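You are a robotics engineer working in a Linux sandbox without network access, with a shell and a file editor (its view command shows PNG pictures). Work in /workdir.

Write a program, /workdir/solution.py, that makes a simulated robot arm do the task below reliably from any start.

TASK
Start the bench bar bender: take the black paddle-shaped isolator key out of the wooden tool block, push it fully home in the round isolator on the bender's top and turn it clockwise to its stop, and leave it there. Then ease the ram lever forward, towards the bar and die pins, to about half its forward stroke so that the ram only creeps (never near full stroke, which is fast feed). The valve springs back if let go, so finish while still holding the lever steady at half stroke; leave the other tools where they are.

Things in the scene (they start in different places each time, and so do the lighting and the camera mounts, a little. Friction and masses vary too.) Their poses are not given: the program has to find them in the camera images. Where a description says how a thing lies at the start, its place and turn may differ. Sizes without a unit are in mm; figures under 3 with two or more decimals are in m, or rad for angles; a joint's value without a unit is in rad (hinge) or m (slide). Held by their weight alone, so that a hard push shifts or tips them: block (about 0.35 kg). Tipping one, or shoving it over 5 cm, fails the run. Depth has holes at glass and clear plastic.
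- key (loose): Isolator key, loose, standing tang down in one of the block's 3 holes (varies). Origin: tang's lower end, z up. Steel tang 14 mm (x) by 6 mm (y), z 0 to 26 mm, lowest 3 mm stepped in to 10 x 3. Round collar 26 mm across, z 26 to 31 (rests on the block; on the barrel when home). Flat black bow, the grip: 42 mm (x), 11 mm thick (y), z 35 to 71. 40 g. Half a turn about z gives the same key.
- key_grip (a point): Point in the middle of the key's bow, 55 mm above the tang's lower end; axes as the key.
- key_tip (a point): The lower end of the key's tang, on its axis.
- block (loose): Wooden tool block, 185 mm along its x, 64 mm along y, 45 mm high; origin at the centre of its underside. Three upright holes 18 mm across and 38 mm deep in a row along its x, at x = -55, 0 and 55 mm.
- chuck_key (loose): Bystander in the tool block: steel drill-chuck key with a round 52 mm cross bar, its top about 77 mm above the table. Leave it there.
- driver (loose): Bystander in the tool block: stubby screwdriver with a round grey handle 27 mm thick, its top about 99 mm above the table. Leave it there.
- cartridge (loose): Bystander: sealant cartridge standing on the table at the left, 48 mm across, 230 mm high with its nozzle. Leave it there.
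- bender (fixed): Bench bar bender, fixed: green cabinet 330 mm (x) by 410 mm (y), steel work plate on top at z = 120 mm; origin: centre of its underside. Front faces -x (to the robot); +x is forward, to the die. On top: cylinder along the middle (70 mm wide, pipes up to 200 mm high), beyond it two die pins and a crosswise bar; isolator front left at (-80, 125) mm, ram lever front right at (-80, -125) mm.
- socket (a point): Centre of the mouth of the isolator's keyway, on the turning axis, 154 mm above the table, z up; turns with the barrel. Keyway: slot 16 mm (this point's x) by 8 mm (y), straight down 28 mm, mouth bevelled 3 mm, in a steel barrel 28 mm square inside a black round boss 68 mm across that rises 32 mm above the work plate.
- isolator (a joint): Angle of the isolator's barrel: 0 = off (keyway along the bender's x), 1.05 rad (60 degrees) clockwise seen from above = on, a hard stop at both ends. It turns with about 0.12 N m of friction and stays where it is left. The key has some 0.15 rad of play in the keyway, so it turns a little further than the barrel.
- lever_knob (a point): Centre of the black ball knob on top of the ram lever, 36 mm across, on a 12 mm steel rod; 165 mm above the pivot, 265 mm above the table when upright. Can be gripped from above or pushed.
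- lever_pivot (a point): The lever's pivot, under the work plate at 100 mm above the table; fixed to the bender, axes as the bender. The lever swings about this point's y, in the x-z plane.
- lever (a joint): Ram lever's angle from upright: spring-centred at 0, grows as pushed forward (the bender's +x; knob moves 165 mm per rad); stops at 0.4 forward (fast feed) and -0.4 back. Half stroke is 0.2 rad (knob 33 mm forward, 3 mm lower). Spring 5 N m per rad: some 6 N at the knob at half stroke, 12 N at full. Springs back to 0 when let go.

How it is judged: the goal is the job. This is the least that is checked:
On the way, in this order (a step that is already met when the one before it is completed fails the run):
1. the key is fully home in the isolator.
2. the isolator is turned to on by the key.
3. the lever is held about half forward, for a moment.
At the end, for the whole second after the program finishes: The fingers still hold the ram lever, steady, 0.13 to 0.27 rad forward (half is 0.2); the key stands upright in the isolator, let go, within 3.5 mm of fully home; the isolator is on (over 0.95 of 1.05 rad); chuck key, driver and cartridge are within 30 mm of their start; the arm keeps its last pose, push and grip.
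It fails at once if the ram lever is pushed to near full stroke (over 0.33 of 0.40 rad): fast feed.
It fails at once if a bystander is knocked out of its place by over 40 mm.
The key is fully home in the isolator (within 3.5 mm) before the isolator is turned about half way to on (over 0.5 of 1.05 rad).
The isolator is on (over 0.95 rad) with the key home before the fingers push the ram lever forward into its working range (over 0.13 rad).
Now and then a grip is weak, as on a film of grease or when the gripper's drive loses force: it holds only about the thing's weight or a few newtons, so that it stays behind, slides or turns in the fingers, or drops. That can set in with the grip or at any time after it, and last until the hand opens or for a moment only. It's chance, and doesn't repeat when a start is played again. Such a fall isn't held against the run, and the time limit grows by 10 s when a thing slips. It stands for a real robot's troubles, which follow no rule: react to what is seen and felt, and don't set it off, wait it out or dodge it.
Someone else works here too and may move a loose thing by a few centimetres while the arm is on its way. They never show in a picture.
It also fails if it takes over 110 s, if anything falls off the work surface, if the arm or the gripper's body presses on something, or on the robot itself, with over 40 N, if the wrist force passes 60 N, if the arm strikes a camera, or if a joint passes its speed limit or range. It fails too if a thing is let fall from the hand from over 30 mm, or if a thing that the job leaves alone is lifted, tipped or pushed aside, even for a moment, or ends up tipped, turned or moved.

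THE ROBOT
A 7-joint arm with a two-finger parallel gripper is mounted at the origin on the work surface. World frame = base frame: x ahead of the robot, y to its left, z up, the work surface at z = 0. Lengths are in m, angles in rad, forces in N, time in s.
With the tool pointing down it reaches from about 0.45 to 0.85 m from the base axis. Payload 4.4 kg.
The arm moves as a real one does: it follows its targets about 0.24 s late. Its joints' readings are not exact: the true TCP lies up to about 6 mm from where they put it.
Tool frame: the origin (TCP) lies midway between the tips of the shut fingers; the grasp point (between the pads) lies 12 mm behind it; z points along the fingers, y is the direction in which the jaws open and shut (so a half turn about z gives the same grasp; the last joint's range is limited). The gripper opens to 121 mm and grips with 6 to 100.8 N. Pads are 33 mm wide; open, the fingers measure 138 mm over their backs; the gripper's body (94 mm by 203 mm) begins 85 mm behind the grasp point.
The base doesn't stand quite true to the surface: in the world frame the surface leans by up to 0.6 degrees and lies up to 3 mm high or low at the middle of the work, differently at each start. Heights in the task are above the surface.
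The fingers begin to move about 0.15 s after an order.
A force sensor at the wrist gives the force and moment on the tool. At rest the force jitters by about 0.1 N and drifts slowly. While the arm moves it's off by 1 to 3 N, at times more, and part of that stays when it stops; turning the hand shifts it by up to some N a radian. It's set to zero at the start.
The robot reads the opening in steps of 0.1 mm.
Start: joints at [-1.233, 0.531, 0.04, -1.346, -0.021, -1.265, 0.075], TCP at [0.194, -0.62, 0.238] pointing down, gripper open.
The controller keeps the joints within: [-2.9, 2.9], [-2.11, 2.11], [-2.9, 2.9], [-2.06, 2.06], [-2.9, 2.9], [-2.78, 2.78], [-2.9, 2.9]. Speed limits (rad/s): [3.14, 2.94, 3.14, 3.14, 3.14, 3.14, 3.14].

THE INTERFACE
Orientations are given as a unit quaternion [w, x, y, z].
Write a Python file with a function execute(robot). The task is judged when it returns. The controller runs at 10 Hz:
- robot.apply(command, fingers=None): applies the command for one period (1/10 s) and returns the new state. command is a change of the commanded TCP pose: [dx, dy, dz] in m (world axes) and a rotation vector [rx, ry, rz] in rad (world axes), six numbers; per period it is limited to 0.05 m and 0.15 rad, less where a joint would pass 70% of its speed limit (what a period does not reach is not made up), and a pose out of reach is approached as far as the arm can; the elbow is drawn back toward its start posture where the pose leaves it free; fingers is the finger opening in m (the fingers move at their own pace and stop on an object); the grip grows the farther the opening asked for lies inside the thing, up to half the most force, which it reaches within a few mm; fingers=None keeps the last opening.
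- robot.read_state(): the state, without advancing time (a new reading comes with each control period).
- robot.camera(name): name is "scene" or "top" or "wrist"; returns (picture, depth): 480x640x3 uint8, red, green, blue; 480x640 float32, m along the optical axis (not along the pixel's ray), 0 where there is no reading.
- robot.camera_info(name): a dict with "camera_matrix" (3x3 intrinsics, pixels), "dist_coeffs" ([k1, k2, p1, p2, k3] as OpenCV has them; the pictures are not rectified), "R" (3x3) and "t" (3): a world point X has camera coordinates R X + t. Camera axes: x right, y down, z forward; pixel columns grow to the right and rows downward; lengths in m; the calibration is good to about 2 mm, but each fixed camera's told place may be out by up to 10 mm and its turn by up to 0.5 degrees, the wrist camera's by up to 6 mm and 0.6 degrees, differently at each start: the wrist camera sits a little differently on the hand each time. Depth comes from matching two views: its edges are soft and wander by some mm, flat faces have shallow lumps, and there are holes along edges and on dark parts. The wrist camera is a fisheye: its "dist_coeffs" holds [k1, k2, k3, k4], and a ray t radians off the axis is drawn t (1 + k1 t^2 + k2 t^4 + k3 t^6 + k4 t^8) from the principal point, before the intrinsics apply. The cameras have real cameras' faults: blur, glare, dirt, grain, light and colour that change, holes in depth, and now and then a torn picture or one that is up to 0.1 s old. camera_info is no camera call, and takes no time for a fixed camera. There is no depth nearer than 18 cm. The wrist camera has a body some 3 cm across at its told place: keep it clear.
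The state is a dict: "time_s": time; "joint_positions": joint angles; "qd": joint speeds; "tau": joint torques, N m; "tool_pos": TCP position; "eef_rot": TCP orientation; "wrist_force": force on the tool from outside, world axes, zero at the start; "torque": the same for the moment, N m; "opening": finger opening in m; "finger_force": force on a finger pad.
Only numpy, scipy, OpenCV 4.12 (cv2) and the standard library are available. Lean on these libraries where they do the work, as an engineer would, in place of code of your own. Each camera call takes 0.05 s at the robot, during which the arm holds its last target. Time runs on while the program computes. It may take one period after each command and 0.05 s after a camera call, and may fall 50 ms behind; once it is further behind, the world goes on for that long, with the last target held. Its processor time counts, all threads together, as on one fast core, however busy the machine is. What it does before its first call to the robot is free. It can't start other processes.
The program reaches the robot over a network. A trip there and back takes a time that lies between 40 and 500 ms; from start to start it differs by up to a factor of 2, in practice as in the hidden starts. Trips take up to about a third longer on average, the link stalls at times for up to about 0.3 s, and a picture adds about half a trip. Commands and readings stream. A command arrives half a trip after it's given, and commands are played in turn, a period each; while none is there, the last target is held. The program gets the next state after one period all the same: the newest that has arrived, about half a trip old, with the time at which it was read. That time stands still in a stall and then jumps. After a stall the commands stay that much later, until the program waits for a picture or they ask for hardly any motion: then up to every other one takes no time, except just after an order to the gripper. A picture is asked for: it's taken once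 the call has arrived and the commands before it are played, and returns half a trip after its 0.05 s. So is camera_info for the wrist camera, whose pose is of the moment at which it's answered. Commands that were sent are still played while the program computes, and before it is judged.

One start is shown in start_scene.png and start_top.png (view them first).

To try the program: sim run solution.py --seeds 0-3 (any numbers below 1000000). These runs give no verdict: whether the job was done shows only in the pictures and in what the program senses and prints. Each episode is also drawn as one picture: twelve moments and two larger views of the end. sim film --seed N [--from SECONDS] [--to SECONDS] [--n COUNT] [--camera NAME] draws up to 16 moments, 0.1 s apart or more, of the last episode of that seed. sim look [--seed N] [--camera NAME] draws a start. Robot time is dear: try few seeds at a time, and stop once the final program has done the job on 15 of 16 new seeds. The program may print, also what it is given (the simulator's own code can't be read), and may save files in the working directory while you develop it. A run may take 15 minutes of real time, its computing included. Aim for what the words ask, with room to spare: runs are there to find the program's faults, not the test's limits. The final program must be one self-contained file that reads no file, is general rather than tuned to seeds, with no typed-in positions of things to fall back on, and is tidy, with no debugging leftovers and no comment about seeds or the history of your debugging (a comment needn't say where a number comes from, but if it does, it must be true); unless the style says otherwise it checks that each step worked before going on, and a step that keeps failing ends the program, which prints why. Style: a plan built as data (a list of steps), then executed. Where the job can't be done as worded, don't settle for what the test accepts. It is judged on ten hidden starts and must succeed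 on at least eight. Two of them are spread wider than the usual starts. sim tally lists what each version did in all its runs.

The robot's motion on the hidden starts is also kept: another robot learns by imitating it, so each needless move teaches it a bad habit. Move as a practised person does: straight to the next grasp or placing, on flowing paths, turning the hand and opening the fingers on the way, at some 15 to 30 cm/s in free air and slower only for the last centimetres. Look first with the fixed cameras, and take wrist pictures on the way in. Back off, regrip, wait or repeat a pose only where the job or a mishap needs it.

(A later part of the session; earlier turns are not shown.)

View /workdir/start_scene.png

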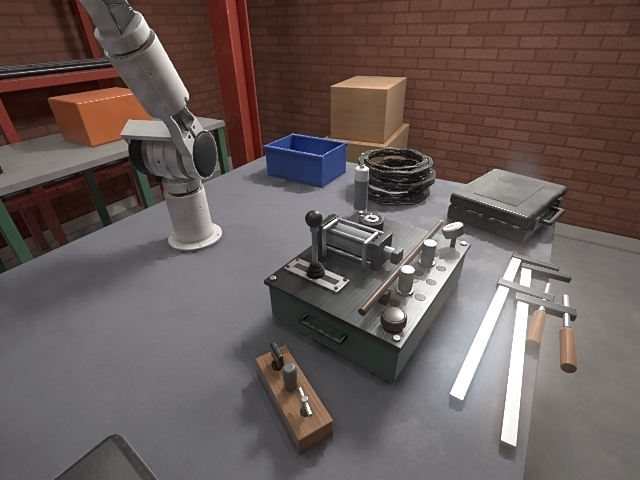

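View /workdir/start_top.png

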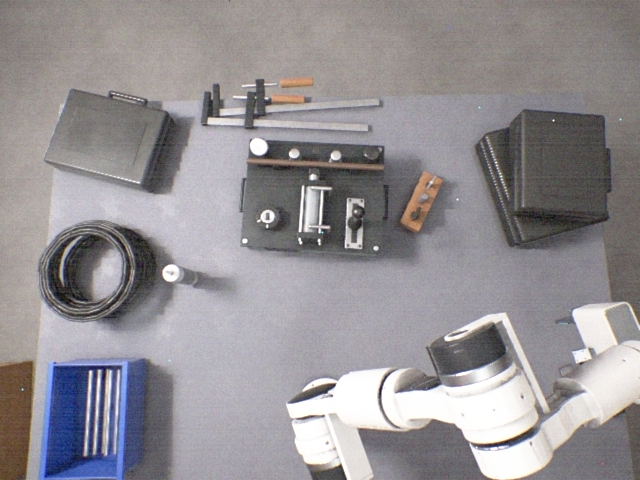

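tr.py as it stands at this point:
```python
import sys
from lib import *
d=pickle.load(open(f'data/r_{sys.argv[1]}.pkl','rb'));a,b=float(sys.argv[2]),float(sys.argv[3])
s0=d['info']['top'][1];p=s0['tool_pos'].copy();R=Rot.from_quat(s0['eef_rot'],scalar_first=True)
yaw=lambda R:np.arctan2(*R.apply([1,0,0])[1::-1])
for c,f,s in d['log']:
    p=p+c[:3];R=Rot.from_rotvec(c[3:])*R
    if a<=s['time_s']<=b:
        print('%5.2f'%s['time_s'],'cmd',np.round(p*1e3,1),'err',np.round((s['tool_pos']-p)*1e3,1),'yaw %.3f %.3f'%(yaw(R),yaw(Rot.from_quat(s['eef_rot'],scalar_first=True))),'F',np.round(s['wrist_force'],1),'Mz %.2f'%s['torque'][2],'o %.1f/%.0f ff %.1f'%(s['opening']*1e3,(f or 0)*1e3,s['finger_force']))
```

```bash
cd /workdir; python3 tr.py 110a5 3.4 6.5; echo; python3 tr.py 110a5 10.3 29; echo;  python3 tr.py 8afc0 11 19.5;python3 tr.py 8afc0 27.5 29
```

View /workdir/pics/film_11_3.png

```text
 3.48 cmd [ 364.9 -414.7  126.2] err [-0.5 -0.3  1.3] yaw -0.247 -0.248 F [-0.1 -0.2 -0.4] Mz -0.01 o 55.0/55 ff 0.0
 3.62 cmd [ 367.4 -413.1  120.2] err [-3.  -1.9  7.3] yaw -0.246 -0.248 F [-0.2 -0.1 -0.4] Mz -0.01 o 55.0/55 ff 0.0
 3.72 cmd [ 371.1 -410.7  108.6] err [-6.7 -4.3 18.8] yaw -0.242 -0.248 F [-0.4 -0.1 -0.1] Mz -0.01 o 55.0/55 ff 0.0
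 3.80 cmd [ 374.  -408.9   95.7] err [-9.6 -6.1 31.7] yaw -0.238 -0.248 F [-0.2 -0.1 -0.2] Mz -0.01 o 55.0/55 ff 0.0
 3.91 cmd [ 375.9 -407.7   82.6] err [-11.2  -7.3  44.6] yaw -0.234 -0.248 F [-0.4  0.2  0.1] Mz -0.00 o 55.0/55 ff 0.0
 4.02 cmd [ 377.  -406.9   69.3] err [-10.8  -8.1  55.7] yaw -0.231 -0.247 F [ 0.2 -0.9  0.7] Mz 0.00 o 55.0/55 ff 0.0
 4.11 cmd [ 377.5 -406.6   56.9] err [-8.9 -7.5 62.6] yaw -0.227 -0.245 F [ 0.  -0.3  0.9] Mz -0.00 o 55.0/55 ff 0.0
 4.22 cmd [ 377.6 -406.6   50.2] err [-6.3 -5.  58.5] yaw -0.225 -0.242 F [ 1.7  0.  -0. ] Mz 0.01 o 55.0/55 ff 0.0
 4.32 cmd [ 377.6 -406.6   49.3] err [-4.2 -3.  48.3] yaw -0.225 -0.238 F [ 0.5 -0.2 -0.2] Mz -0.00 o 55.0/55 ff 0.0
 4.42 cmd [ 377.6 -406.6   49.3] err [-2.5 -1.7 37.2] yaw -0.225 -0.235 F [0.  0.8 0. ] Mz -0.00 o 55.0/55 ff 0.0
 4.50 cmd [ 377.6 -406.6   49.3] err [-1.4 -1.1 27.5] yaw -0.225 -0.233 F [-0.7  0.6 -0.3] Mz -0.00 o 55.0/0 ff 0.0
 4.62 cmd [ 377.6 -406.6   49.3] err [-0.8 -0.3 14.4] yaw -0.225 -0.229 F [-0.4  0.1 -1.1] Mz 0.00 o 55.0/0 ff 0.0
 4.69 cmd [ 377.6 -406.6   49.3] err [-0.7  0.   8.1] yaw -0.225 -0.228 F [ 0.1  0.1 -0.4] Mz 0.00 o 55.0/0 ff 0.0
 4.80 cmd [ 377.6 -406.6   49.3] err [-0.5  0.1  3.4] yaw -0.225 -0.226 F [-0.4  0.1 -1.6] Mz 0.00 o 55.0/0 ff 0.0
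 4.90 cmd [ 377.6 -406.6   49.3] err [-0.2 -0.1  2. ] yaw -0.225 -0.226 F [-0.7  0.2 -0.4] Mz -0.00 o 54.4/0 ff 0.0
 4.99 cmd [ 377.6 -406.6   49.3] err [-0.3 -0.   1.4] yaw -0.225 -0.225 F [-0.8 -0.  -0.4] Mz -0.00 o 43.6/0 ff 0.0
 5.11 cmd [ 377.6 -406.6   49.3] err [-0.6  0.3  0.8] yaw -0.225 -0.225 F [-0.4 -0.3 -0.3] Mz -0.01 o 25.0/0 ff 0.0
 5.16 cmd [ 377.6 -406.6   49.3] err [-0.6  0.3  0.7] yaw -0.225 -0.225 F [-0.2 -0.3 -0.3] Mz 0.00 o 16.7/0 ff 0.0
 5.31 cmd [ 377.6 -406.6   50. ] err [-0.3 -0.1  0. ] yaw -0.225 -0.225 F [-0.5  0.3  1.4] Mz 0.01 o 10.8/0 ff 50.4
 5.39 cmd [ 377.6 -406.5   55.8] err [-0.2 -0.2 -5.8] yaw -0.223 -0.225 F [-0.8  0.5  2.4] Mz 0.00 o 10.8/0 ff 50.4
 5.52 cmd [ 377.7 -406.4   69.8] err [ -0.1  -0.5 -19.8] yaw -0.219 -0.225 F [-1.   0.9  3.4] Mz 0.01 o 10.8/0 ff 50.4
 5.62 cmd [ 377.9 -405.7   92. ] err [ -0.3  -1.2 -42. ] yaw -0.212 -0.225 F [-1.   0.8  4.1] Mz 0.01 o 10.8/0 ff 50.4
 5.67 cmd [ 378.5 -404.1  119.2] err [ -0.8  -2.8 -69.2] yaw -0.204 -0.225 F [-0.6  0.3  3.1] Mz -0.00 o 10.8/0 ff 50.4
 5.83 cmd [ 379.4 -401.5  147.1] err [ -2.   -4.8 -96.2] yaw -0.195 -0.224 F [ 0.1  0.1 -1.5] Mz -0.00 o 10.8/0 ff 50.4
 5.90 cmd [ 380.7 -397.8  174.7] err [  -3.6   -8.2 -120.9] yaw -0.187 -0.223 F [-1.7  0.6 -1.9] Mz -0.01 o 10.8/0 ff 50.4
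 6.01 cmd [ 382.5 -392.7  202.2] err [  -5.5  -13.2 -137.2] yaw -0.179 -0.220 F [-1.8 -0.4 -3. ] Mz -0.00 o 10.8/0 ff 50.4
 6.10 cmd [ 384.9 -385.9  229.2] err [  -7.4  -19.9 -148.2] yaw -0.170 -0.215 F [ 0.1 -1.1 -1.4] Mz -0.00 o 10.8/0 ff 50.4
 6.22 cmd [ 388.  -377.1  255.6] err [  -9.6  -28.  -148. ] yaw -0.162 -0.208 F [-2.2 -0.  -1.2] Mz 0.01 o 10.8/0 ff 50.4
 6.32 cmd [ 392.  -365.9  280.9] err [ -12.9  -37.8 -147.4] yaw -0.153 -0.201 F [-1.6  0.3 -1.5] Mz -0.01 o 10.8/0 ff 50.4
 6.42 cmd [ 396.6 -349.8  303.2] err [ -16.6  -51.2 -142.6] yaw -0.145 -0.194 F [ 0.5  0.7 -1.9] Mz 0.00 o 10.8/0 ff 50.4
 6.50 cmd [ 401.5 -328.5  320.5] err [ -20.1  -69.  -137.3] yaw -0.136 -0.187 F [-1.2 -0.6  0. ] Mz 0.01 o 10.8/0 ff 50.4

10.30 cmd [479.8 173.8 195.9] err [-38.1 -12.8  23. ] yaw 0.037 0.037 F [-1.  -0.6 -0.2] Mz 0.00 o 10.8/0 ff 50.4
10.38 cmd [481.2 174.3 190.9] err [-37.8 -12.8  27.7] yaw 0.037 0.037 F [-1.3  0.4 -0.5] Mz -0.00 o 10.8/0 ff 50.4
10.54 cmd [481.3 174.3 190.1] err [-28.6  -9.2  24.7] yaw 0.037 0.036 F [-0.8  0.2  0.4] Mz -0.01 o 10.8/0 ff 50.4
10.63 cmd [481.3 174.3 189.1] err [-21.4  -6.8  22. ] yaw 0.037 0.037 F [-1.2 -0.4 -1.4] Mz -0.01 o 10.8/0 ff 50.4
10.74 cmd [481.3 174.3 188.1] err [-12.8  -4.   17.2] yaw 0.037 0.037 F [ 0.2  0.9 -1.6] Mz -0.00 o 10.8/0 ff 50.4
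10.84 cmd [481.3 174.3 187.1] err [-6.6 -2.  12.2] yaw 0.037 0.037 F [-0.   0.8 -1.7] Mz 0.00 o 10.8/0 ff 50.4
10.95 cmd [481.3 174.3 186.1] err [-3.1 -1.1  8. ] yaw 0.037 0.037 F [-0.1  0.4 -1.4] Mz -0.00 o 10.8/0 ff 50.4
11.04 cmd [481.3 174.3 185.1] err [-1.5 -0.9  6.9] yaw 0.037 0.038 F [-0.5 -0.1 -0.7] Mz 0.00 o 10.8/0 ff 50.4
11.08 cmd [481.3 174.3 184.1] err [-1.  -0.8  7.4] yaw 0.037 0.038 F [-0.2  0.3 -1.3] Mz 0.00 o 10.8/0 ff 50.4
11.22 cmd [481.3 174.3 183.1] err [-0.3 -0.3  6.9] yaw 0.037 0.038 F [-0.6  0.2 -0.3] Mz -0.00 o 10.8/0 ff 50.4
11.32 cmd [481.3 174.3 182.1] err [-0.2 -0.2  6.8] yaw 0.037 0.038 F [-1.  -0.1 -0.9] Mz -0.01 o 10.8/0 ff 50.4
11.42 cmd [481.3 174.3 181.1] err [-0.1 -0.1  6.6] yaw 0.037 0.038 F [-0.3 -0.2 -0.6] Mz -0.00 o 10.8/0 ff 50.4
11.52 cmd [481.3 174.3 180.1] err [-0.1 -0.1  6.5] yaw 0.037 0.038 F [-0.5  0.2 -0.9] Mz 0.01 o 10.8/0 ff 50.4
11.62 cmd [481.3 174.3 179.1] err [-0.1 -0.1  6.4] yaw 0.037 0.037 F [-0.4 -0.1 -0.6] Mz -0.00 o 10.8/0 ff 50.4
11.73 cmd [481.3 174.3 178.1] err [-0.1 -0.1  6.2] yaw 0.037 0.037 F [-0.4  0.2 -1. ] Mz 0.01 o 10.8/0 ff 50.4
11.84 cmd [481.3 174.3 177.1] err [-0.  -0.   6.2] yaw 0.037 0.037 F [-0.5  0.3 -1.1] Mz 0.00 o 10.8/0 ff 50.4
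11.92 cmd [481.3 174.3 176.1] err [ 0.  -0.   6.4] yaw 0.037 0.037 F [ 0.   0.1 -0.6] Mz 0.00 o 10.8/0 ff 50.4
12.00 cmd [481.3 174.3 175.1] err [0.1 0.  6.6] yaw 0.037 0.037 F [-0.1  0.2 -0.8] Mz -0.01 o 10.8/0 ff 50.4
12.11 cmd [481.3 174.3 174.1] err [ 0.2 -0.   6.6] yaw 0.037 0.037 F [-0.4 -0.3 -0.3] Mz 0.01 o 10.8/0 ff 50.4
12.23 cmd [481.3 174.3 173.1] err [0.4 0.  6.5] yaw 0.037 0.037 F [-0.6 -0.8 -0.3] Mz -0.00 o 10.8/0 ff 50.4
12.32 cmd [481.3 174.3 172.1] err [0.4 0.  6.5] yaw 0.037 0.037 F [-0.2 -0.4 -0.5] Mz -0.01 o 10.8/0 ff 50.4
12.44 cmd [481.3 174.3 171.1] err [0.2 0.  6.2] yaw 0.037 0.037 F [-0.3 -0.5 -0.7] Mz 0.00 o 10.8/0 ff 50.4
12.51 cmd [481.3 174.3 170.1] err [ 0.1 -0.   6.5] yaw 0.037 0.037 F [-0.7 -0.2 -0.6] Mz -0.00 o 10.8/0 ff 50.4
12.61 cmd [481.3 174.3 169.1] err [ 0.  -0.   6.5] yaw 0.037 0.037 F [-0.3 -0.1 -0.8] Mz -0.00 o 10.8/0 ff 50.4
12.72 cmd [481.3 174.3 168.1] err [ 0.  -0.   6.4] yaw 0.037 0.037 F [-0.3  0.2 -0.5] Mz -0.00 o 10.8/0 ff 50.4
12.83 cmd [481.3 174.3 167.1] err [ 0.  -0.   6.2] yaw 0.037 0.037 F [-0.3 -0.4 -0.6] Mz -0.00 o 10.8/0 ff 50.4
12.94 cmd [481.3 174.3 166.1] err [ 0.  -0.   6.1] yaw 0.037 0.037 F [ 0.5  0.1 -0.5] Mz 0.01 o 10.8/0 ff 50.4
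13.00 cmd [481.3 174.3 165.1] err [0.  0.  6.6] yaw 0.037 0.037 F [ 0.2 -0.  -0.8] Mz -0.01 o 10.8/0 ff 50.4
13.11 cmd [481.3 174.3 164.1] err [0.  0.  6.5] yaw 0.037 0.037 F [ 0.1 -0.2 -0.6] Mz -0.01 o 10.8/0 ff 50.4
13.22 cmd [481.3 174.3 163.1] err [ 0.  -0.   6.3] yaw 0.037 0.037 F [ 0.1 -0.1 -0.4] Mz 0.00 o 10.8/0 ff 50.4
13.34 cmd [481.3 174.3 162.1] err [ 0.1 -0.   6.1] yaw 0.037 0.037 F [ 0.3 -0.1  0.1] Mz -0.01 o 10.8/0 ff 50.4
13.44 cmd [481.3 174.3 161.1] err [ 0.1 -0.   6.1] yaw 0.037 0.037 F [ 0.9  0.1 -0.6] Mz 0.00 o 10.8/0 ff 50.4
13.53 cmd [481.3 174.3 160.1] err [ 0.1 -0.   6.2] yaw 0.037 0.038 F [ 0.5 -0.1 -1. ] Mz -0.01 o 10.8/0 ff 50.4
13.64 cmd [481.3 174.3 159.1] err [ 0.1 -0.   6.1] yaw 0.037 0.037 F [ 1.3  0.  -0.4] Mz -0.00 o 10.8/0 ff 50.4
13.74 cmd [481.3 174.3 158.1] err [ 0.1 -0.   6.1] yaw 0.037 0.037 F [ 1.  -0.3 -0.2] Mz -0.01 o 10.8/0 ff 50.4
13.78 cmd [481.3 174.3 157.1] err [ 0.1 -0.   6.8] yaw 0.037 0.037 F [ 1.  -0.3  0.1] Mz -0.00 o 10.8/0 ff 50.4
13.93 cmd [481.3 174.3 157.1] err [ 0.1 -0.1  5.3] yaw 0.037 0.037 F [ 1.4  0.2 -0.6] Mz 0.00 o 10.8/0 ff 50.4
14.05 cmd [481.3 174.3 157.1] err [ 0.1 -0.1  4.7] yaw 0.037 0.038 F [-1.4  0.6 17.7] Mz -0.00 o 10.8/0 ff 50.4
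14.13 cmd [481.3 174.3 157.1] err [ 0.1 -0.1  4.7] yaw 0.037 0.038 F [-3.4  0.6 25.2] Mz -0.01 o 10.8/0 ff 50.4
14.24 cmd [481.3 174.3 157.1] err [ 0.2 -0.1  4.6] yaw 0.037 0.038 F [-6.2  0.3 35.9] Mz -0.02 o 10.8/0 ff 50.4
14.33 cmd [481.3 174.3 157.1] err [ 0.2 -0.1  4.5] yaw 0.037 0.038 F [-8.2  0.3 42.6] Mz -0.01 o 10.8/0 ff 50.4
14.43 cmd [481.3 174.3 157.1] err [ 0.2 -0.1  4.5] yaw 0.037 0.038 F [-8.8  0.1 45.4] Mz -0.01 o 10.8/0 ff 50.4
14.53 cmd [481.3 174.3 157.1] err [ 0.3 -0.   4.5] yaw 0.037 0.038 F [-9.5 -0.1 46.5] Mz -0.00 o 10.8/0 ff 50.4
14.64 cmd [481.3 174.3 157.1] err [ 0.3 -0.1  4.5] yaw 0.037 0.038 F [-9.7 -0.3 47.1] Mz -0.02 o 10.8/0 ff 50.4
14.74 cmd [481.3 174.3 161. ] err [ 0.3 -0.   0.6] yaw 0.037 0.038 F [-9.9 -0.1 47.4] Mz 0.00 o 10.8/0 ff 50.4
14.84 cmd [481.3 174.3 161. ] err [ 0.3 -0.1  0.6] yaw 0.037 0.038 F [-10.3  -0.3  47.4] Mz -0.00 o 10.8/0 ff 50.4
14.93 cmd [481.3 174.3 161. ] err [ 0.3 -0.1  0.6] yaw 0.037 0.038 F [-10.2  -0.3  48. ] Mz -0.00 o 10.8/0 ff 50.4
14.93 cmd [481.3 174.3 161. ] err [ 0.3 -0.1  0.6] yaw 0.037 0.038 F [-10.2  -0.3  48. ] Mz -0.00 o 10.8/0 ff 50.4
14.93 cmd [481.3 174.3 161. ] err [ 0.3 -0.1  0.6] yaw 0.037 0.038 F [-10.2  -0.3  48. ] Mz -0.00 o 10.8/0 ff 50.4
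15.22 cmd [481.3 174.3 161. ] err [ 0.2 -0.   0.8] yaw 0.031 0.038 F [-5.2 -0.4 24.2] Mz -0.00 o 10.8/0 ff 50.4
15.33 cmd [481.3 174.3 161. ] err [ 0.1 -0.1  0.9] yaw -0.019 0.038 F [-2.1 -0.1 14.5] Mz 0.00 o 10.8/0 ff 50.4
15.43 cmd [481.3 174.3 161. ] err [ 0.1 -0.1  0.9] yaw -0.113 0.038 F [-1.2  0.  11.8] Mz -0.00 o 10.8/0 ff 50.4
15.48 cmd [481.3 174.3 161. ] err [ 0.1 -0.1  0.9] yaw -0.213 0.038 F [-1.   0.1 11. ] Mz -0.01 o 10.8/0 ff 50.4
15.63 cmd [481.3 174.3 161. ] err [ 0.1 -0.1  0.9] yaw -0.313 0.037 F [-0.7  0.1 10.2] Mz -0.00 o 10.8/0 ff 50.4
15.73 cmd [481.3 174.3 161. ] err [ 0.1 -0.1  0.9] yaw -0.413 0.037 F [-0.5 -0.   9.7] Mz 0.01 o 10.8/0 ff 50.4
15.82 cmd [481.3 174.3 161. ] err [ 0.1 -0.1  0.9] yaw -0.513 0.031 F [-0.4 -0.3  9.1] Mz 0.03 o 10.8/0 ff 50.4
15.95 cmd [481.3 174.3 161. ] err [ 0.2 -0.3  0.9] yaw -0.613 -0.008 F [ 0.4 -0.9  8.8] Mz 0.03 o 10.8/0 ff 50.4
16.04 cmd [481.3 174.3 161. ] err [ 0.3 -0.7  0.9] yaw -0.713 -0.065 F [-0.8 -2.4  8.3] Mz 0.03 o 10.8/0 ff 50.4
16.15 cmd [481.3 174.3 161. ] err [ 0.4 -1.1  0.9] yaw -0.813 -0.154 F [ 0.2 -1.7  8.8] Mz 0.14 o 10.8/0 ff 50.4
16.24 cmd [481.3 174.3 161. ] err [ 0.4 -1.1  0.9] yaw -0.913 -0.237 F [ 1.  -2.7 10.7] Mz 0.14 o 10.8/0 ff 50.4
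16.34 cmd [481.3 174.3 161. ] err [ 0.4 -1.2  0.9] yaw -1.006 -0.333 F [ 0.6 -2.8  9.4] Mz 0.15 o 10.8/0 ff 50.4
16.44 cmd [481.3 174.3 161. ] err [ 0.4 -1.2  0.9] yaw -1.056 -0.432 F [-0.4 -2.1 10.1] Mz 0.15 o 10.8/0 ff 50.4
16.54 cmd [481.3 174.3 161. ] err [ 0.4 -1.2  0.9] yaw -1.063 -0.531 F [ 0.1 -2.8 10.7] Mz 0.15 o 10.8/0 ff 50.4
16.64 cmd [481.3 174.3 161. ] err [ 0.4 -1.3  0.9] yaw -1.078 -0.631 F [-0.8 -2.5 11.2] Mz 0.15 o 10.8/0 ff 50.4
16.75 cmd [481.3 174.3 161. ] err [ 0.3 -1.3  0.9] yaw -1.093 -0.739 F [ 0.7 -3.1 10.2] Mz 0.14 o 10.8/0 ff 50.4
16.84 cmd [481.3 174.3 161. ] err [ 0.3 -1.3  1. ] yaw -1.108 -0.830 F [ 1.  -0.9 10. ] Mz 0.14 o 10.8/0 ff 50.4
16.93 cmd [481.3 174.3 161. ] err [ 0.3 -1.3  1. ] yaw -1.123 -0.914 F [-0.5 -0.5 11.9] Mz 0.14 o 10.8/0 ff 50.4
17.03 cmd [481.3 174.3 161. ] err [ 0.3 -1.3  1. ] yaw -1.138 -0.984 F [-0.5 -2.  12.9] Mz 0.12 o 10.8/0 ff 50.4
17.13 cmd [481.3 174.3 161. ] err [ 0.2 -1.3  1. ] yaw -1.153 -1.026 F [-0.4 -2.3 11. ] Mz 0.13 o 10.8/0 ff 50.4
17.22 cmd [481.3 174.3 161. ] err [ 0.2 -1.3  1. ] yaw -1.168 -1.050 F [-0.  -2.5 11.1] Mz 0.13 o 10.8/0 ff 50.4
17.35 cmd [481.3 174.3 161. ] err [ 0.2 -1.3  1. ] yaw -1.183 -1.078 F [-0.3 -2.8 11. ] Mz 0.13 o 10.8/0 ff 50.4
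17.42 cmd [481.3 174.3 161. ] err [ 0.2 -1.3  1. ] yaw -1.198 -1.090 F [-0.7 -2.9 10.9] Mz 0.12 o 10.8/0 ff 50.4
17.54 cmd [481.3 174.3 161. ] err [ 0.2 -1.3  0.9] yaw -1.213 -1.110 F [-1.4 -3.  14.4] Mz 0.12 o 10.8/0 ff 50.4
17.63 cmd [481.3 174.3 161. ] err [ 0.2 -1.3  1. ] yaw -1.228 -1.124 F [-1.2 -3.5 13.3] Mz 0.13 o 10.8/0 ff 50.4
17.72 cmd [481.3 174.3 161. ] err [ 0.2 -1.3  1. ] yaw -1.243 -1.137 F [-1.4 -3.4 13. ] Mz 0.12 o 10.8/0 ff 50.4
17.80 cmd [481.3 174.3 161. ] err [ 0.2 -1.3  1. ] yaw -1.258 -1.149 F [-1.8 -3.4 13.1] Mz 0.12 o 10.8/0 ff 50.4
17.92 cmd [481.3 174.3 161. ] err [ 0.3 -1.3  1. ] yaw -1.273 -1.167 F [-1.6 -3.3 12.1] Mz 0.12 o 10.8/0 ff 50.4
18.04 cmd [481.3 174.3 161. ] err [ 0.2 -1.2  1. ] yaw -1.288 -1.186 F [-1.6 -3.9 12.1] Mz 0.12 o 10.8/0 ff 50.4
18.11 cmd [481.3 174.3 161. ] err [ 0.2 -1.2  1. ] yaw -1.303 -1.196 F [-1.7 -3.9 11.5] Mz 0.11 o 10.8/0 ff 50.4
18.24 cmd [481.3 174.3 161. ] err [ 0.2 -1.2  1. ] yaw -1.318 -1.215 F [-0.5 -3.4 11.9] Mz 0.24 o 10.8/0 ff 50.4
18.34 cmd [481.3 174.3 161. ] err [ 0.2 -1.2  1. ] yaw -1.318 -1.230 F [-0.7 -3.  12. ] Mz 0.33 o 10.8/0 ff 50.4
18.42 cmd [481.3 174.3 161. ] err [ 0.1 -1.2  1. ] yaw -1.318 -1.241 F [-1.6 -3.4 12. ] Mz 0.40 o 10.8/0 ff 50.4
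18.53 cmd [481.3 174.3 161. ] err [ 0.1 -1.3  1. ] yaw -1.318 -1.258 F [-0.1 -3.4 11.2] Mz 0.49 o 10.8/0 ff 50.4
18.62 cmd [481.3 174.3 161. ] err [ 0.1 -1.3  1. ] yaw -1.318 -1.271 F [-0.5 -3.3 11.5] Mz 0.62 o 10.8/0 ff 50.4
18.74 cmd [481.3 174.3 161. ] err [ 0.1 -1.3  1. ] yaw -1.318 -1.288 F [-1.1 -3.2 11.3] Mz 0.72 o 10.8/0 ff 50.4
18.84 cmd [481.3 174.3 161. ] err [ 0.1 -1.3  1. ] yaw -1.318 -1.301 F [-1.  -3.3 11.4] Mz 0.78 o 10.8/0 ff 50.5
18.93 cmd [481.3 174.3 161. ] err [ 0.1 -1.3  1. ] yaw -1.318 -1.307 F [-0.4 -3.4 11.3] Mz 0.82 o 10.8/0 ff 50.5
19.04 cmd [481.3 174.3 161. ] err [ 0.  -1.2  1. ] yaw -1.318 -1.312 F [-0.6 -3.5 11.2] Mz 0.85 o 10.8/0 ff 50.4
19.14 cmd [481.3 174.3 161. ] err [ 0.  -1.2  1. ] yaw -1.318 -1.313 F [-0.6 -3.6 10.9] Mz 0.85 o 10.8/55 ff 50.5
19.19 cmd [481.3 174.3 161. ] err [ 0.1 -1.2  1. ] yaw -1.318 -1.314 F [-0.7 -3.5 11.1] Mz 0.86 o 10.8/55 ff 50.5
19.35 cmd [481.3 174.3 161. ] err [ 0.1 -1.2  1. ] yaw -1.318 -1.314 F [-0.7 -3.6 11.2] Mz 0.86 o 10.8/55 ff 50.4
19.44 cmd [481.3 174.3 161. ] err [ 0.  -1.2  1. ] yaw -1.318 -1.314 F [-0.5 -3.5 11.3] Mz 0.87 o 10.8/55 ff 50.4
19.54 cmd [481.3 174.3 161. ] err [ 0.1 -1.2  1. ] yaw -1.318 -1.314 F [-0.5 -3.5 11.2] Mz 0.87 o 10.8/55 ff 50.4
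19.63 cmd [481.3 174.3 161. ] err [ 0.1 -1.2  1. ] yaw -1.318 -1.314 F [-0.5 -3.6 11.2] Mz 0.87 o 10.8/55 ff 50.4
19.70 cmd [481.3 174.3 161. ] err [-0.2 -0.8  0.6] yaw -1.318 -1.318 F [0.9 0.3 0.1] Mz -0.01 o 15.4/55 ff 0.0
19.84 cmd [481.3 174.3 161. ] err [-1.2  0.3 -0.4] yaw -1.318 -1.318 F [ 0.3  0.1 -0.3] Mz 0.00 o 36.8/55 ff 0.0
20.57 cmd [481.3 174.3 161.7] err [-0.1 -0.1 -0.2] yaw -1.318 -1.318 F [-0.1 -0.  -0.2] Mz 0.01 o 55.0/70 ff 0.0
20.68 cmd [481.3 174.3 167.1] err [-0.1 -0.1 -5.6] yaw -1.321 -1.318 F [-0.1 -0.1 -0.3] Mz -0.01 o 55.0/70 ff 0.0
20.79 cmd [481.3 173.9 180.2] err [ -0.1   0.3 -18.7] yaw -1.329 -1.318 F [-0.1 -0.1 -0.3] Mz 0.00 o 55.0/70 ff 0.0
20.88 cmd [481.4 172.1 200.9] err [ -0.2   2.2 -39.4] yaw -1.341 -1.318 F [-0.1  0.2 -0.3] Mz 0.01 o 55.0/70 ff 0.0
20.99 cmd [481.5 167.6 226.1] err [ -0.2   6.7 -64.4] yaw -1.356 -1.318 F [-0.2  0.2 -0.4] Mz 0.00 o 60.6/70 ff 0.0
< truncated lines 134-144 >
... ] err [ -3.4 137.8   9. ] yaw -1.522 -1.437 F [ 0.3  0.1 -0. ] Mz 0.00 o 70.0/70 ff 0.0
22.16 cmd [490.1 -74.7 299.1] err [ -3.1 132.   20.2] yaw -1.530 -1.446 F [ 0.3 -0.8 -1.9] Mz 0.00 o 70.0/70 ff 0.0
22.30 cmd [490.1 -76.  293.9] err [-2.  96.7 27.5] yaw -1.533 -1.468 F [-2.5  0.1  0.8] Mz 0.00 o 70.0/70 ff 0.0
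22.40 cmd [490.1 -76.  293.2] err [-1.7 70.8 27.5] yaw -1.534 -1.484 F [-1.9  0.7 -0.3] Mz -0.00 o 70.0/70 ff 0.0
22.50 cmd [490.1 -76.  293.2] err [-0.8 46.1 24.7] yaw -1.534 -1.500 F [-1.3 -0.9  1.3] Mz 0.00 o 70.0/70 ff 0.0
22.61 cmd [490.1 -76.  293.2] err [ 0.4 24.  19.1] yaw -1.534 -1.515 F [ 1.3 -1.8  1.4] Mz -0.00 o 70.0/70 ff 0.0
22.71 cmd [490.1 -76.  293.2] err [ 0.3 11.  12. ] yaw -1.534 -1.525 F [ 0.7 -1.5  0.6] Mz 0.00 o 70.0/70 ff 0.0
22.79 cmd [490.1 -76.  293.2] err [-0.2  4.9  7. ] yaw -1.534 -1.530 F [ 0.4 -0.3 -0.6] Mz -0.00 o 70.0/70 ff 0.0
23.40 cmd [490.1 -76.  292.4] err [-0.   0.3  1.3] yaw -1.534 -1.533 F [ 0.4 -0.2 -0.2] Mz -0.00 o 70.0/70 ff 0.0
23.50 cmd [490.2 -76.3 286.2] err [-0.1  0.4  7.5] yaw -1.534 -1.533 F [ 0.4 -0.3 -0.5] Mz 0.00 o 70.0/70 ff 0.0
23.62 cmd [490.2 -76.8 274.7] err [-0.2  0.8 19.1] yaw -1.534 -1.534 F [ 0.2 -0.  -0.3] Mz -0.01 o 70.0/70 ff 0.0
23.70 cmd [490.3 -77.3 262.3] err [-0.2  1.3 31.4] yaw -1.534 -1.534 F [ 0.1  0.  -0.2] Mz 0.01 o 70.0/70 ff 0.0
23.78 cmd [490.4 -77.8 250.7] err [-0.3  1.8 42.8] yaw -1.535 -1.534 F [ 0.1 -0.  -0.3] Mz 0.00 o 70.0/70 ff 0.0
23.89 cmd [490.4 -78.1 244.5] err [-0.2  2.  47.6] yaw -1.535 -1.534 F [0.8 0.9 0.7] Mz 0.00 o 70.0/70 ff 0.0
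23.97 cmd [490.4 -78.1 243.7] err [-0.   1.9 45.7] yaw -1.535 -1.534 F [ 0.2 -0.1  0.9] Mz -0.00 o 70.0/70 ff 0.0
24.09 cmd [490.4 -78.1 243.7] err [-0.   1.3 35.6] yaw -1.535 -1.534 F [ 0.5  0.6 -0.3] Mz 0.01 o 70.0/70 ff 0.0
24.20 cmd [490.4 -78.1 243.7] err [-0.2  0.5 23.8] yaw -1.535 -1.534 F [ 0.9 -0.3 -0.6] Mz -0.00 o 70.0/20 ff 0.0
24.28 cmd [490.4 -78.1 243.7] err [-0.3  0.3 15. ] yaw -1.535 -1.535 F [ 0.6  0.4 -0.7] Mz 0.01 o 70.0/20 ff 0.0
24.43 cmd [490.4 -78.1 243.7] err [-0.4 -0.   5.2] yaw -1.535 -1.535 F [-0.4 -0.2 -0.2] Mz 0.00 o 70.0/20 ff 0.0
24.47 cmd [490.4 -78.1 243.7] err [-0.4 -0.   3.8] yaw -1.535 -1.535 F [-0.4 -0.3 -0.2] Mz 0.00 o 70.0/20 ff 0.0
24.60 cmd [490.4 -78.1 243.7] err [0.  0.3 1.6] yaw -1.535 -1.535 F [ 0.2 -0.1  0.3] Mz 0.00 o 69.3/20 ff 0.0
24.71 cmd [490.4 -78.1 243.7] err [0.  0.2 0.7] yaw -1.535 -1.535 F [ 0.4 -0.6 -0.1] Mz -0.01 o 56.1/20 ff 0.0
24.82 cmd [490.4 -78.1 243.7] err [-0.   0.1  0.4] yaw -1.535 -1.535 F [-0.  -0.1 -0.2] Mz 0.00 o 38.6/20 ff 0.0
24.91 cmd [490.4 -78.1 243.7] err [0.  0.1 0.4] yaw -1.535 -1.535 F [ 0.3 -0.1 -0.9] Mz 0.00 o 34.8/20 ff 50.4
25.02 cmd [490.7 -78.1 243.7] err [-0.3  0.   0.4] yaw -1.535 -1.535 F [ 0.1  0.2 -1.4] Mz -0.00 o 34.8/20 ff 50.4
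25.10 cmd [492.6 -78.1 243.7] err [-2.3 -0.   0.4] yaw -1.535 -1.535 F [ 0.3  0.2 -1.6] Mz -0.01 o 34.8/20 ff 50.4
25.20 cmd [496.1 -77.9 243.6] err [-5.8 -0.2  0.5] yaw -1.535 -1.535 F [ 0.2  0.2 -2. ] Mz -0.00 o 34.8/20 ff 50.4
25.31 cmd [500.  -77.8 243.4] err [-9.7 -0.3  0.6] yaw -1.535 -1.535 F [ 0.2  0.2 -2.3] Mz 0.00 o 34.8/20 ff 50.4
25.40 cmd [503.8 -77.6 243.1] err [-13.4  -0.5   0.9] yaw -1.535 -1.535 F [-0.2  0.7 -2.3] Mz 0.00 o 34.8/20 ff 50.4
25.52 cmd [507.6 -77.5 242.7] err [-17.1  -0.6   1.4] yaw -1.535 -1.535 F [ 0.6 -0.3 -7.8] Mz 0.02 o 34.8/20 ff 50.4
25.60 cmd [511.4 -77.4 242.3] err [-19.8  -0.7   1.9] yaw -1.535 -1.535 F [  0.9  -0.4 -10.1] Mz 0.03 o 34.8/20 ff 50.4
25.70 cmd [515.1 -77.2 241.7] err [-21.   -0.7   2.4] yaw -1.535 -1.535 F [-0.1 -0.9 -7.8] Mz 0.03 o 34.8/20 ff 50.4
25.82 cmd [518.7 -77.1 241.1] err [-20.2  -0.7   2.8] yaw -1.535 -1.535 F [-0.9  0.4 -3.1] Mz -0.00 o 34.8/20 ff 50.4
25.91 cmd [520.5 -77.  240.7] err [-19.   -0.6   3. ] yaw -1.535 -1.535 F [-1.7  0.4 -1.2] Mz -0.01 o 34.8/20 ff 50.4
25.98 cmd [520.8 -77.  240.7] err [-16.5  -0.5   2.8] yaw -1.535 -1.535 F [-2.3  0.6 -2.5] Mz -0.02 o 34.8/20 ff 50.4
26.12 cmd [520.8 -77.  240.7] err [-11.7  -0.3   2.3] yaw -1.535 -1.535 F [-3.4  2.2 -0.8] Mz -0.02 o 34.8/20 ff 50.4
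26.22 cmd [520.8 -77.  240.7] err [-8.1 -0.2  1.8] yaw -1.535 -1.535 F [-2.9  1.9  0.3] Mz -0.03 o 34.8/20 ff 50.4
26.30 cmd [520.8 -77.  240.7] err [-5.2 -0.1  1.3] yaw -1.535 -1.535 F [-3.4  2.1  4.1] Mz -0.06 o 34.8/20 ff 50.4
26.41 cmd [520.8 -77.  240.7] err [-2.6  0.   0.8] yaw -1.535 -1.534 F [-3.6  2.   6.3] Mz -0.08 o 34.8/20 ff 50.4
26.52 cmd [520.8 -77.  240.7] err [-1.5  0.   0.6] yaw -1.535 -1.535 F [-5.2  2.   4.5] Mz -0.08 o 34.8/20 ff 50.4
26.62 cmd [520.8 -77.  240.7] err [-1.1  0.1  0.5] yaw -1.535 -1.535 F [-4.5  1.9  2.7] Mz -0.05 o 34.8/20 ff 50.4
26.72 cmd [520.8 -77.  240.7] err [-0.9  0.1  0.5] yaw -1.535 -1.535 F [-4.7  1.8  1.5] Mz -0.05 o 34.8/20 ff 50.4
26.82 cmd [520.8 -77.  240.7] err [-0.9  0.1  0.5] yaw -1.535 -1.535 F [-4.5  1.8  2.1] Mz -0.05 o 34.8/20 ff 50.4
26.88 cmd [520.8 -77.  240.7] err [-0.8  0.1  0.5] yaw -1.535 -1.535 F [-4.6  2.   3.1] Mz -0.05 o 34.8/20 ff 50.4
27.02 cmd [520.8 -77.  240.7] err [-0.7  0.1  0.4] yaw -1.535 -1.535 F [-4.5  2.3  6.1] Mz -0.07 o 34.8/20 ff 50.4
27.10 cmd [520.8 -77.  240.7] err [-0.6  0.1  0.4] yaw -1.535 -1.535 F [-5.2  2.1  3.5] Mz -0.07 o 34.8/20 ff 50.4
27.18 cmd [520.8 -77.  240.7] err [-0.5  0.1  0.4] yaw -1.535 -1.535 F [-5.4  1.8  2. ] Mz -0.06 o 34.8/20 ff 50.4

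11.00 cmd [586.  223.  186.9] err [-0.2 -1.5  5.8] yaw -0.161 -0.162 F [ 1.3  0.1 -0.5] Mz -0.00 o 10.8/0 ff 50.4
11.11 cmd [586.  223.  185.9] err [ 0.3 -1.1  5.8] yaw -0.161 -0.162 F [ 0.8 -0.3 -0.6] Mz 0.00 o 10.8/0 ff 50.4
11.21 cmd [586.  223.  184.9] err [ 0.5 -0.6  5.8] yaw -0.161 -0.161 F [ 0.6 -0.3 -0.5] Mz 0.01 o 10.8/0 ff 50.4
11.31 cmd [586.  223.  183.9] err [ 0.7 -0.2  5.8] yaw -0.161 -0.161 F [ 0.8 -0.2 -0.6] Mz 0.01 o 10.8/0 ff 50.4
11.42 cmd [586.  223.  182.9] err [ 0.5 -0.2  5.5] yaw -0.161 -0.161 F [ 0.5 -0.1 -0.7] Mz -0.00 o 10.8/0 ff 50.4
11.49 cmd [586.  223.  181.9] err [ 0.3 -0.2  5.6] yaw -0.161 -0.161 F [ 1.3 -0.1 -0.8] Mz 0.01 o 10.8/0 ff 50.4
11.59 cmd [586.  223.  180.9] err [ 0.4 -0.3  5.5] yaw -0.161 -0.161 F [ 1.6 -0.3  0.5] Mz 0.01 o 10.8/0 ff 50.4
11.72 cmd [586.  223.  179.9] err [ 1.  -0.4  5.6] yaw -0.161 -0.161 F [ 3.3 -0.2  2.2] Mz 0.01 o 10.8/0 ff 50.4
11.81 cmd [586.  223.  178.9] err [ 1.4 -0.5  6. ] yaw -0.161 -0.161 F [ 3.7 -0.6  7. ] Mz 0.00 o 10.8/0 ff 50.4
11.91 cmd [586.  223.  177.9] err [ 1.6 -0.6  5.8] yaw -0.161 -0.161 F [ 5.8 -1.3  0.5] Mz 0.00 o 10.8/0 ff 50.4
12.01 cmd [586.  223.  176.9] err [ 1.6 -0.8  5.4] yaw -0.161 -0.161 F [ 6.8 -1.6  0.7] Mz 0.00 o 10.8/0 ff 50.4
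12.10 cmd [586.  223.  175.9] err [ 1.7 -0.9  5.5] yaw -0.161 -0.161 F [ 6.7 -1.5  0.5] Mz 0.00 o 10.8/0 ff 50.4
12.19 cmd [586.  223.  174.9] err [ 1.7 -0.9  5.6] yaw -0.161 -0.161 F [ 6.7 -0.9  0.5] Mz 0.01 o 10.8/0 ff 50.4
12.32 cmd [586.  223.  173.9] err [ 1.7 -0.9  5.3] yaw -0.161 -0.161 F [ 6.5 -0.9  0.8] Mz 0.00 o 10.8/0 ff 50.4
12.42 cmd [586.  223.  172.9] err [ 1.7 -0.9  5.3] yaw -0.161 -0.161 F [ 6.5 -1.3  0.6] Mz 0.00 o 10.8/0 ff 50.4
12.51 cmd [586.  223.  171.9] err [ 1.7 -0.9  5.4] yaw -0.161 -0.161 F [ 7.  -1.5  0.6] Mz -0.00 o 10.8/0 ff 50.4
12.61 cmd [586.  223.  170.9] err [ 1.7 -0.9  5.4] yaw -0.161 -0.161 F [ 6.8 -0.9  0.4] Mz 0.00 o 10.8/0 ff 50.4
12.71 cmd [586.  223.  169.9] err [ 1.7 -0.9  5.4] yaw -0.161 -0.161 F [ 6.7 -1.1  0.4] Mz -0.00 o 10.8/0 ff 50.4
12.81 cmd [586.  223.  168.9] err [ 1.7 -0.9  5.5] yaw -0.161 -0.161 F [ 7.  -1.5  0.7] Mz 0.00 o 10.8/0 ff 50.4
12.92 cmd [586.  223.  167.9] err [ 1.7 -0.9  5.4] yaw -0.161 -0.161 F [ 6.5 -1.4  0.6] Mz 0.00 o 10.8/0 ff 50.4
13.02 cmd [586.  223.  166.9] err [ 1.7 -0.9  5.5] yaw -0.161 -0.161 F [ 6.7 -0.8  0.9] Mz 0.00 o 10.8/0 ff 50.4
13.12 cmd [586.  223.  165.9] err [ 1.7 -0.9  5.5] yaw -0.161 -0.161 F [ 6.8 -1.2  0.3] Mz -0.00 o 10.8/0 ff 50.4
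13.20 cmd [586.  223.  164.9] err [ 1.7 -0.9  5.7] yaw -0.161 -0.161 F [ 7.  -0.9  0.5] Mz -0.00 o 10.8/0 ff 50.4
13.30 cmd [586.  223.  163.9] err [ 1.7 -0.9  5.7] yaw -0.161 -0.161 F [ 6.7 -0.9  1. ] Mz -0.00 o 10.8/0 ff 50.4
13.37 cmd [586.  223.  162.9] err [ 1.7 -0.9  6. ] yaw -0.161 -0.161 F [ 6.5 -0.6  0.7] Mz 0.00 o 10.8/0 ff 50.4
13.51 cmd [586.  223.  161.9] err [ 1.7 -0.9  5.6] yaw -0.161 -0.161 F [ 6.8 -1.2  0.6] Mz 0.00 o 10.8/0 ff 50.4
13.60 cmd [586.  223.  160.9] err [ 1.7 -0.9  5.7] yaw -0.161 -0.161 F [ 6.6 -1.1  0.5] Mz -0.00 o 10.8/0 ff 50.4
13.71 cmd [586.  223.  159.9] err [ 1.7 -0.9  5.6] yaw -0.161 -0.161 F [ 6.6 -0.9  0.6] Mz -0.00 o 10.8/0 ff 50.4
13.79 cmd [586.  223.  158.9] err [ 1.7 -0.9  5.7] yaw -0.161 -0.161 F [ 6.7 -1.6  0.4] Mz -0.00 o 10.8/0 ff 50.4
13.92 cmd [586.  223.  158.9] err [ 1.7 -0.9  5.1] yaw -0.161 -0.161 F [ 4.5 -1.1 11.5] Mz -0.01 o 10.8/0 ff 50.4
13.97 cmd [586.  223.  158.9] err [ 1.7 -0.9  5.1] yaw -0.161 -0.161 F [ 3.3 -1.  13.9] Mz -0.01 o 10.8/0 ff 50.4
14.11 cmd [586.  223.  158.9] err [ 1.8 -0.9  5. ] yaw -0.161 -0.161 F [ 0.5 -1.5 24. ] Mz -0.01 o 10.8/0 ff 50.4
14.20 cmd [586.  223.  158.9] err [ 1.8 -0.9  5. ] yaw -0.161 -0.161 F [-1.1 -2.1 28.3] Mz -0.00 o 10.8/0 ff 50.4
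14.31 cmd [586.  223.  158.9] err [ 1.8 -0.9  4.9] yaw -0.161 -0.161 F [-1.7 -1.7 30.3] Mz 0.00 o 10.8/0 ff 50.4
14.39 cmd [586.  223.  158.9] err [ 1.8 -0.9  4.9] yaw -0.161 -0.161 F [-2.  -1.7 31.2] Mz -0.01 o 10.8/0 ff 50.4
14.51 cmd [586.  223.  158.9] err [ 1.8 -0.9  4.9] yaw -0.161 -0.161 F [-1.6 -1.9 32.4] Mz 0.00 o 10.8/0 ff 50.4
14.60 cmd [586.  223.  158.9] err [ 1.8 -0.9  4.9] yaw -0.161 -0.161 F [-1.6 -1.6 32.8] Mz -0.01 o 10.8/0 ff 50.4
14.68 cmd [586.  223.  162.6] err [ 1.8 -0.9  1.2] yaw -0.161 -0.161 F [-1.5 -1.4 33.3] Mz -0.01 o 10.8/0 ff 50.4
14.81 cmd [586.  223.  162.6] err [ 1.8 -0.9  1.2] yaw -0.161 -0.161 F [-1.2 -1.4 34. ] Mz -0.00 o 10.8/0 ff 50.4
14.90 cmd [586.  223.  162.6] err [ 1.8 -0.9  1.2] yaw -0.161 -0.161 F [-1.  -1.4 33.7] Mz -0.01 o 10.8/0 ff 50.4
15.00 cmd [586.  223.  162.6] err [ 1.8 -0.9  1.3] yaw -0.161 -0.161 F [-1. -2. 28.] Mz -0.01 o 10.8/0 ff 50.4
15.08 cmd [586.  223.  162.6] err [ 1.8 -0.9  1.4] yaw -0.161 -0.161 F [ 1.8 -1.9 18.6] Mz -0.01 o 10.8/0 ff 50.4
15.22 cmd [586.  223.  162.6] err [ 1.7 -0.9  1.5] yaw -0.168 -0.161 F [ 4.1 -1.4 10.7] Mz 0.00 o 10.8/0 ff 50.4
15.32 cmd [586.  223.  162.6] err [ 1.7 -0.9  1.5] yaw -0.218 -0.161 F [ 5.  -1.4  9.5] Mz -0.01 o 10.8/0 ff 50.4
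15.40 cmd [586.  223.  162.6] err [ 1.7 -0.9  1.5] yaw -0.311 -0.161 F [ 5.  -1.6  9. ] Mz -0.01 o 10.8/0 ff 50.4
15.52 cmd [586.  223.  162.6] err [ 1.7 -0.9  1.5] yaw -0.411 -0.163 F [ 5.  -1.6  8.4] Mz 0.02 o 10.8/0 ff 50.4
15.61 cmd [586.  223.  162.6] err [ 1.7 -0.9  1.5] yaw -0.511 -0.176 F [ 5.1 -1.4  8.2] Mz 0.03 o 10.8/0 ff 50.4
15.67 cmd [586.  223.  162.6] err [ 1.7 -1.   1.5] yaw -0.611 -0.195 F [ 5.5 -2.2  7.6] Mz 0.03 o 10.8/0 ff 50.4
15.81 cmd [586.  223.  162.6] err [ 1.8 -1.3  1.5] yaw -0.711 -0.283 F [ 4.3 -2.   8.2] Mz 0.04 o 10.8/0 ff 50.4
15.89 cmd [586.  223.  162.6] err [ 1.8 -1.7  1.5] yaw -0.811 -0.352 F [ 5.1 -3.4  8.7] Mz 0.13 o 10.8/0 ff 50.4
15.98 cmd [586.  223.  162.6] err [ 1.7 -1.8  1.5] yaw -0.911 -0.436 F [ 4.1 -3.5  8.5] Mz 0.15 o 10.8/0 ff 50.4
16.12 cmd [586.  223.  162.6] err [ 1.7 -2.   1.5] yaw -1.011 -0.565 F [ 5.  -2.8  8.9] Mz 0.14 o 10.8/0 ff 50.4
16.19 cmd [586.  223.  162.6] err [ 1.6 -2.1  1.5] yaw -1.111 -0.639 F [ 2.7 -2.9  9.4] Mz 0.15 o 10.8/0 ff 50.4
16.31 cmd [586.  223.  162.6] err [ 1.5 -2.2  1.5] yaw -1.204 -0.741 F [ 3.6 -3.7  9.4] Mz 0.15 o 10.8/0 ff 50.4
16.41 cmd [586.  223.  162.6] err [ 1.4 -2.2  1.5] yaw -1.254 -0.827 F [ 2.9 -2.9  9.4] Mz 0.14 o 10.8/0 ff 50.4
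16.50 cmd [586.  223.  162.6] err [ 1.3 -2.3  1.5] yaw -1.261 -0.911 F [ 2.8 -3.5 10.6] Mz 0.14 o 10.8/0 ff 50.4
16.60 cmd [586.  223.  162.6] err [ 1.2 -2.4  1.5] yaw -1.276 -1.007 F [ 3.2 -5.8 10.3] Mz 0.13 o 10.8/0 ff 50.4
16.71 cmd [586.  223.  162.6] err [ 1.  -2.5  1.5] yaw -1.291 -1.107 F [ 2.7 -3.8 11.1] Mz 0.14 o 10.8/0 ff 50.4
16.82 cmd [586.  223.  162.6] err [ 1.  -2.5  1.5] yaw -1.306 -1.183 F [ 1.2 -2.9 13.2] Mz 0.13 o 10.8/0 ff 50.4
16.91 cmd [586.  223.  162.6] err [ 0.9 -2.5  1.5] yaw -1.321 -1.223 F [ 1.5 -3.3 12.4] Mz 0.13 o 10.8/0 ff 50.4
17.00 cmd [586.  223.  162.6] err [ 0.8 -2.5  1.5] yaw -1.336 -1.249 F [ 1.2 -3.3 12.1] Mz 0.12 o 10.8/0 ff 50.4
17.11 cmd [586.  223.  162.6] err [ 0.8 -2.5  1.5] yaw -1.351 -1.273 F [ 0.5 -3.9 14.5] Mz 0.12 o 10.8/0 ff 50.4
17.18 cmd [586.  223.  162.6] err [ 0.9 -2.5  1.6] yaw -1.366 -1.286 F [ 0.  -4.1 12.9] Mz 0.13 o 10.8/0 ff 50.4
17.32 cmd [586.  223.  162.6] err [ 0.8 -2.5  1.5] yaw -1.381 -1.307 F [ 0.3 -4.1 13.6] Mz 0.11 o 10.8/0 ff 50.4
17.38 cmd [586.  223.  162.6] err [ 0.8 -2.5  1.5] yaw -1.396 -1.316 F [ 0.9 -4.2 13.1] Mz 0.11 o 10.8/0 ff 50.4
17.51 cmd [586.  223.  162.6] err [ 0.7 -2.5  1.5] yaw -1.411 -1.336 F [ 1.7 -3.7 12.3] Mz 0.12 o 10.8/0 ff 50.4
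17.60 cmd [586.  223.  162.6] err [ 0.7 -2.5  1.5] yaw -1.426 -1.350 F [ 1.8 -4.2 12.2] Mz 0.12 o 10.8/0 ff 50.4
17.70 cmd [586.  223.  162.6] err [ 0.6 -2.1  1.3] yaw -1.441 -1.365 F [ 3. -0.  2.] Mz 0.11 o 10.9/0 ff 28.3
17.79 cmd [586.  223.  162.6] err [ 0.1 -0.2  0.3] yaw -1.456 -1.378 F [4.1 1.  0.5] Mz 0.11 o 11.0/0 ff 5.1
17.88 cmd [586.  223.  162.6] err [-0.1  0.6 -0.1] yaw -1.471 -1.391 F [ 3.6  0.8 -0.1] Mz 0.12 o 11.2/0 ff 4.9
18.00 cmd [586.  223.  162.6] err [-0.1  0.5  0.1] yaw -1.486 -1.409 F [ 4.4  1.4 -0.6] Mz 0.13 o 11.2/0 ff 4.8
18.11 cmd [586.  223.  162.6] err [0.  0.1 0.4] yaw -1.501 -1.426 F [4.6 1.1 0. ] Mz 0.14 o 11.6/0 ff 4.8
18.21 cmd [586.  223.  162.6] err [ 0.  -0.1  0.6] yaw -1.516 -1.441 F [ 3.7  0.5 -0.4] Mz 0.14 o 12.0/0 ff 4.8
18.31 cmd [586.  223.  162.6] err [ 0.2 -0.5  0.6] yaw -1.516 -1.455 F [ 4.1  0.3 -3.2] Mz 0.38 o 10.8/0 ff 50.1
18.41 cmd [586.  223.  162.6] err [ 0.2 -0.5  0.6] yaw -1.516 -1.471 F [ 4.6  0.2 -1.3] Mz 0.52 o 10.9/0 ff 50.1
18.51 cmd [586.  223.  162.6] err [ 0.3 -0.5  0.6] yaw -1.516 -1.485 F [ 5.4  0.5 -1.7] Mz 0.67 o 10.9/0 ff 50.1
18.61 cmd [586.  223.  162.6] err [ 0.3 -0.6  0.6] yaw -1.516 -1.499 F [ 5.   0.5 -1.7] Mz 0.68 o 10.9/0 ff 50.1
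18.70 cmd [586.  223.  162.6] err [ 0.3 -0.6  0.6] yaw -1.516 -1.506 F [ 4.7  0.5 -1.6] Mz 0.74 o 10.9/0 ff 50.1
18.81 cmd [586.  223.  162.6] err [ 0.3 -0.6  0.6] yaw -1.516 -1.511 F [ 5.1  0.2 -1.9] Mz 0.77 o 10.9/0 ff 50.1
18.91 cmd [586.  223.  162.6] err [ 0.3 -0.6  0.6] yaw -1.516 -1.513 F [ 5.2  0.3 -1.7] Mz 0.78 o 10.9/0 ff 50.1
19.01 cmd [586.  223.  162.6] err [ 0.3 -0.6  0.6] yaw -1.516 -1.513 F [ 5.1  0.4 -1.9] Mz 0.79 o 10.9/0 ff 50.1
19.11 cmd [586.  223.  162.6] err [ 0.3 -0.6  0.6] yaw -1.516 -1.514 F [ 5.1  0.4 -2. ] Mz 0.79 o 10.9/55 ff 50.1
19.20 cmd [586.  223.  162.6] err [ 0.3 -0.6  0.6] yaw -1.516 -1.514 F [ 5.2  0.2 -1.9] Mz 0.80 o 10.9/55 ff 50.1
19.31 cmd [586.  223.  162.6] err [ 0.3 -0.7  0.6] yaw -1.516 -1.514 F [ 5.   0.4 -2.1] Mz 0.79 o 10.9/55 ff 50.1
19.42 cmd [586.  223.  162.6] err [ 0.3 -0.6  0.6] yaw -1.516 -1.514 F [ 5.   0.5 -2. ] Mz 0.80 o 10.9/55 ff 50.1
```

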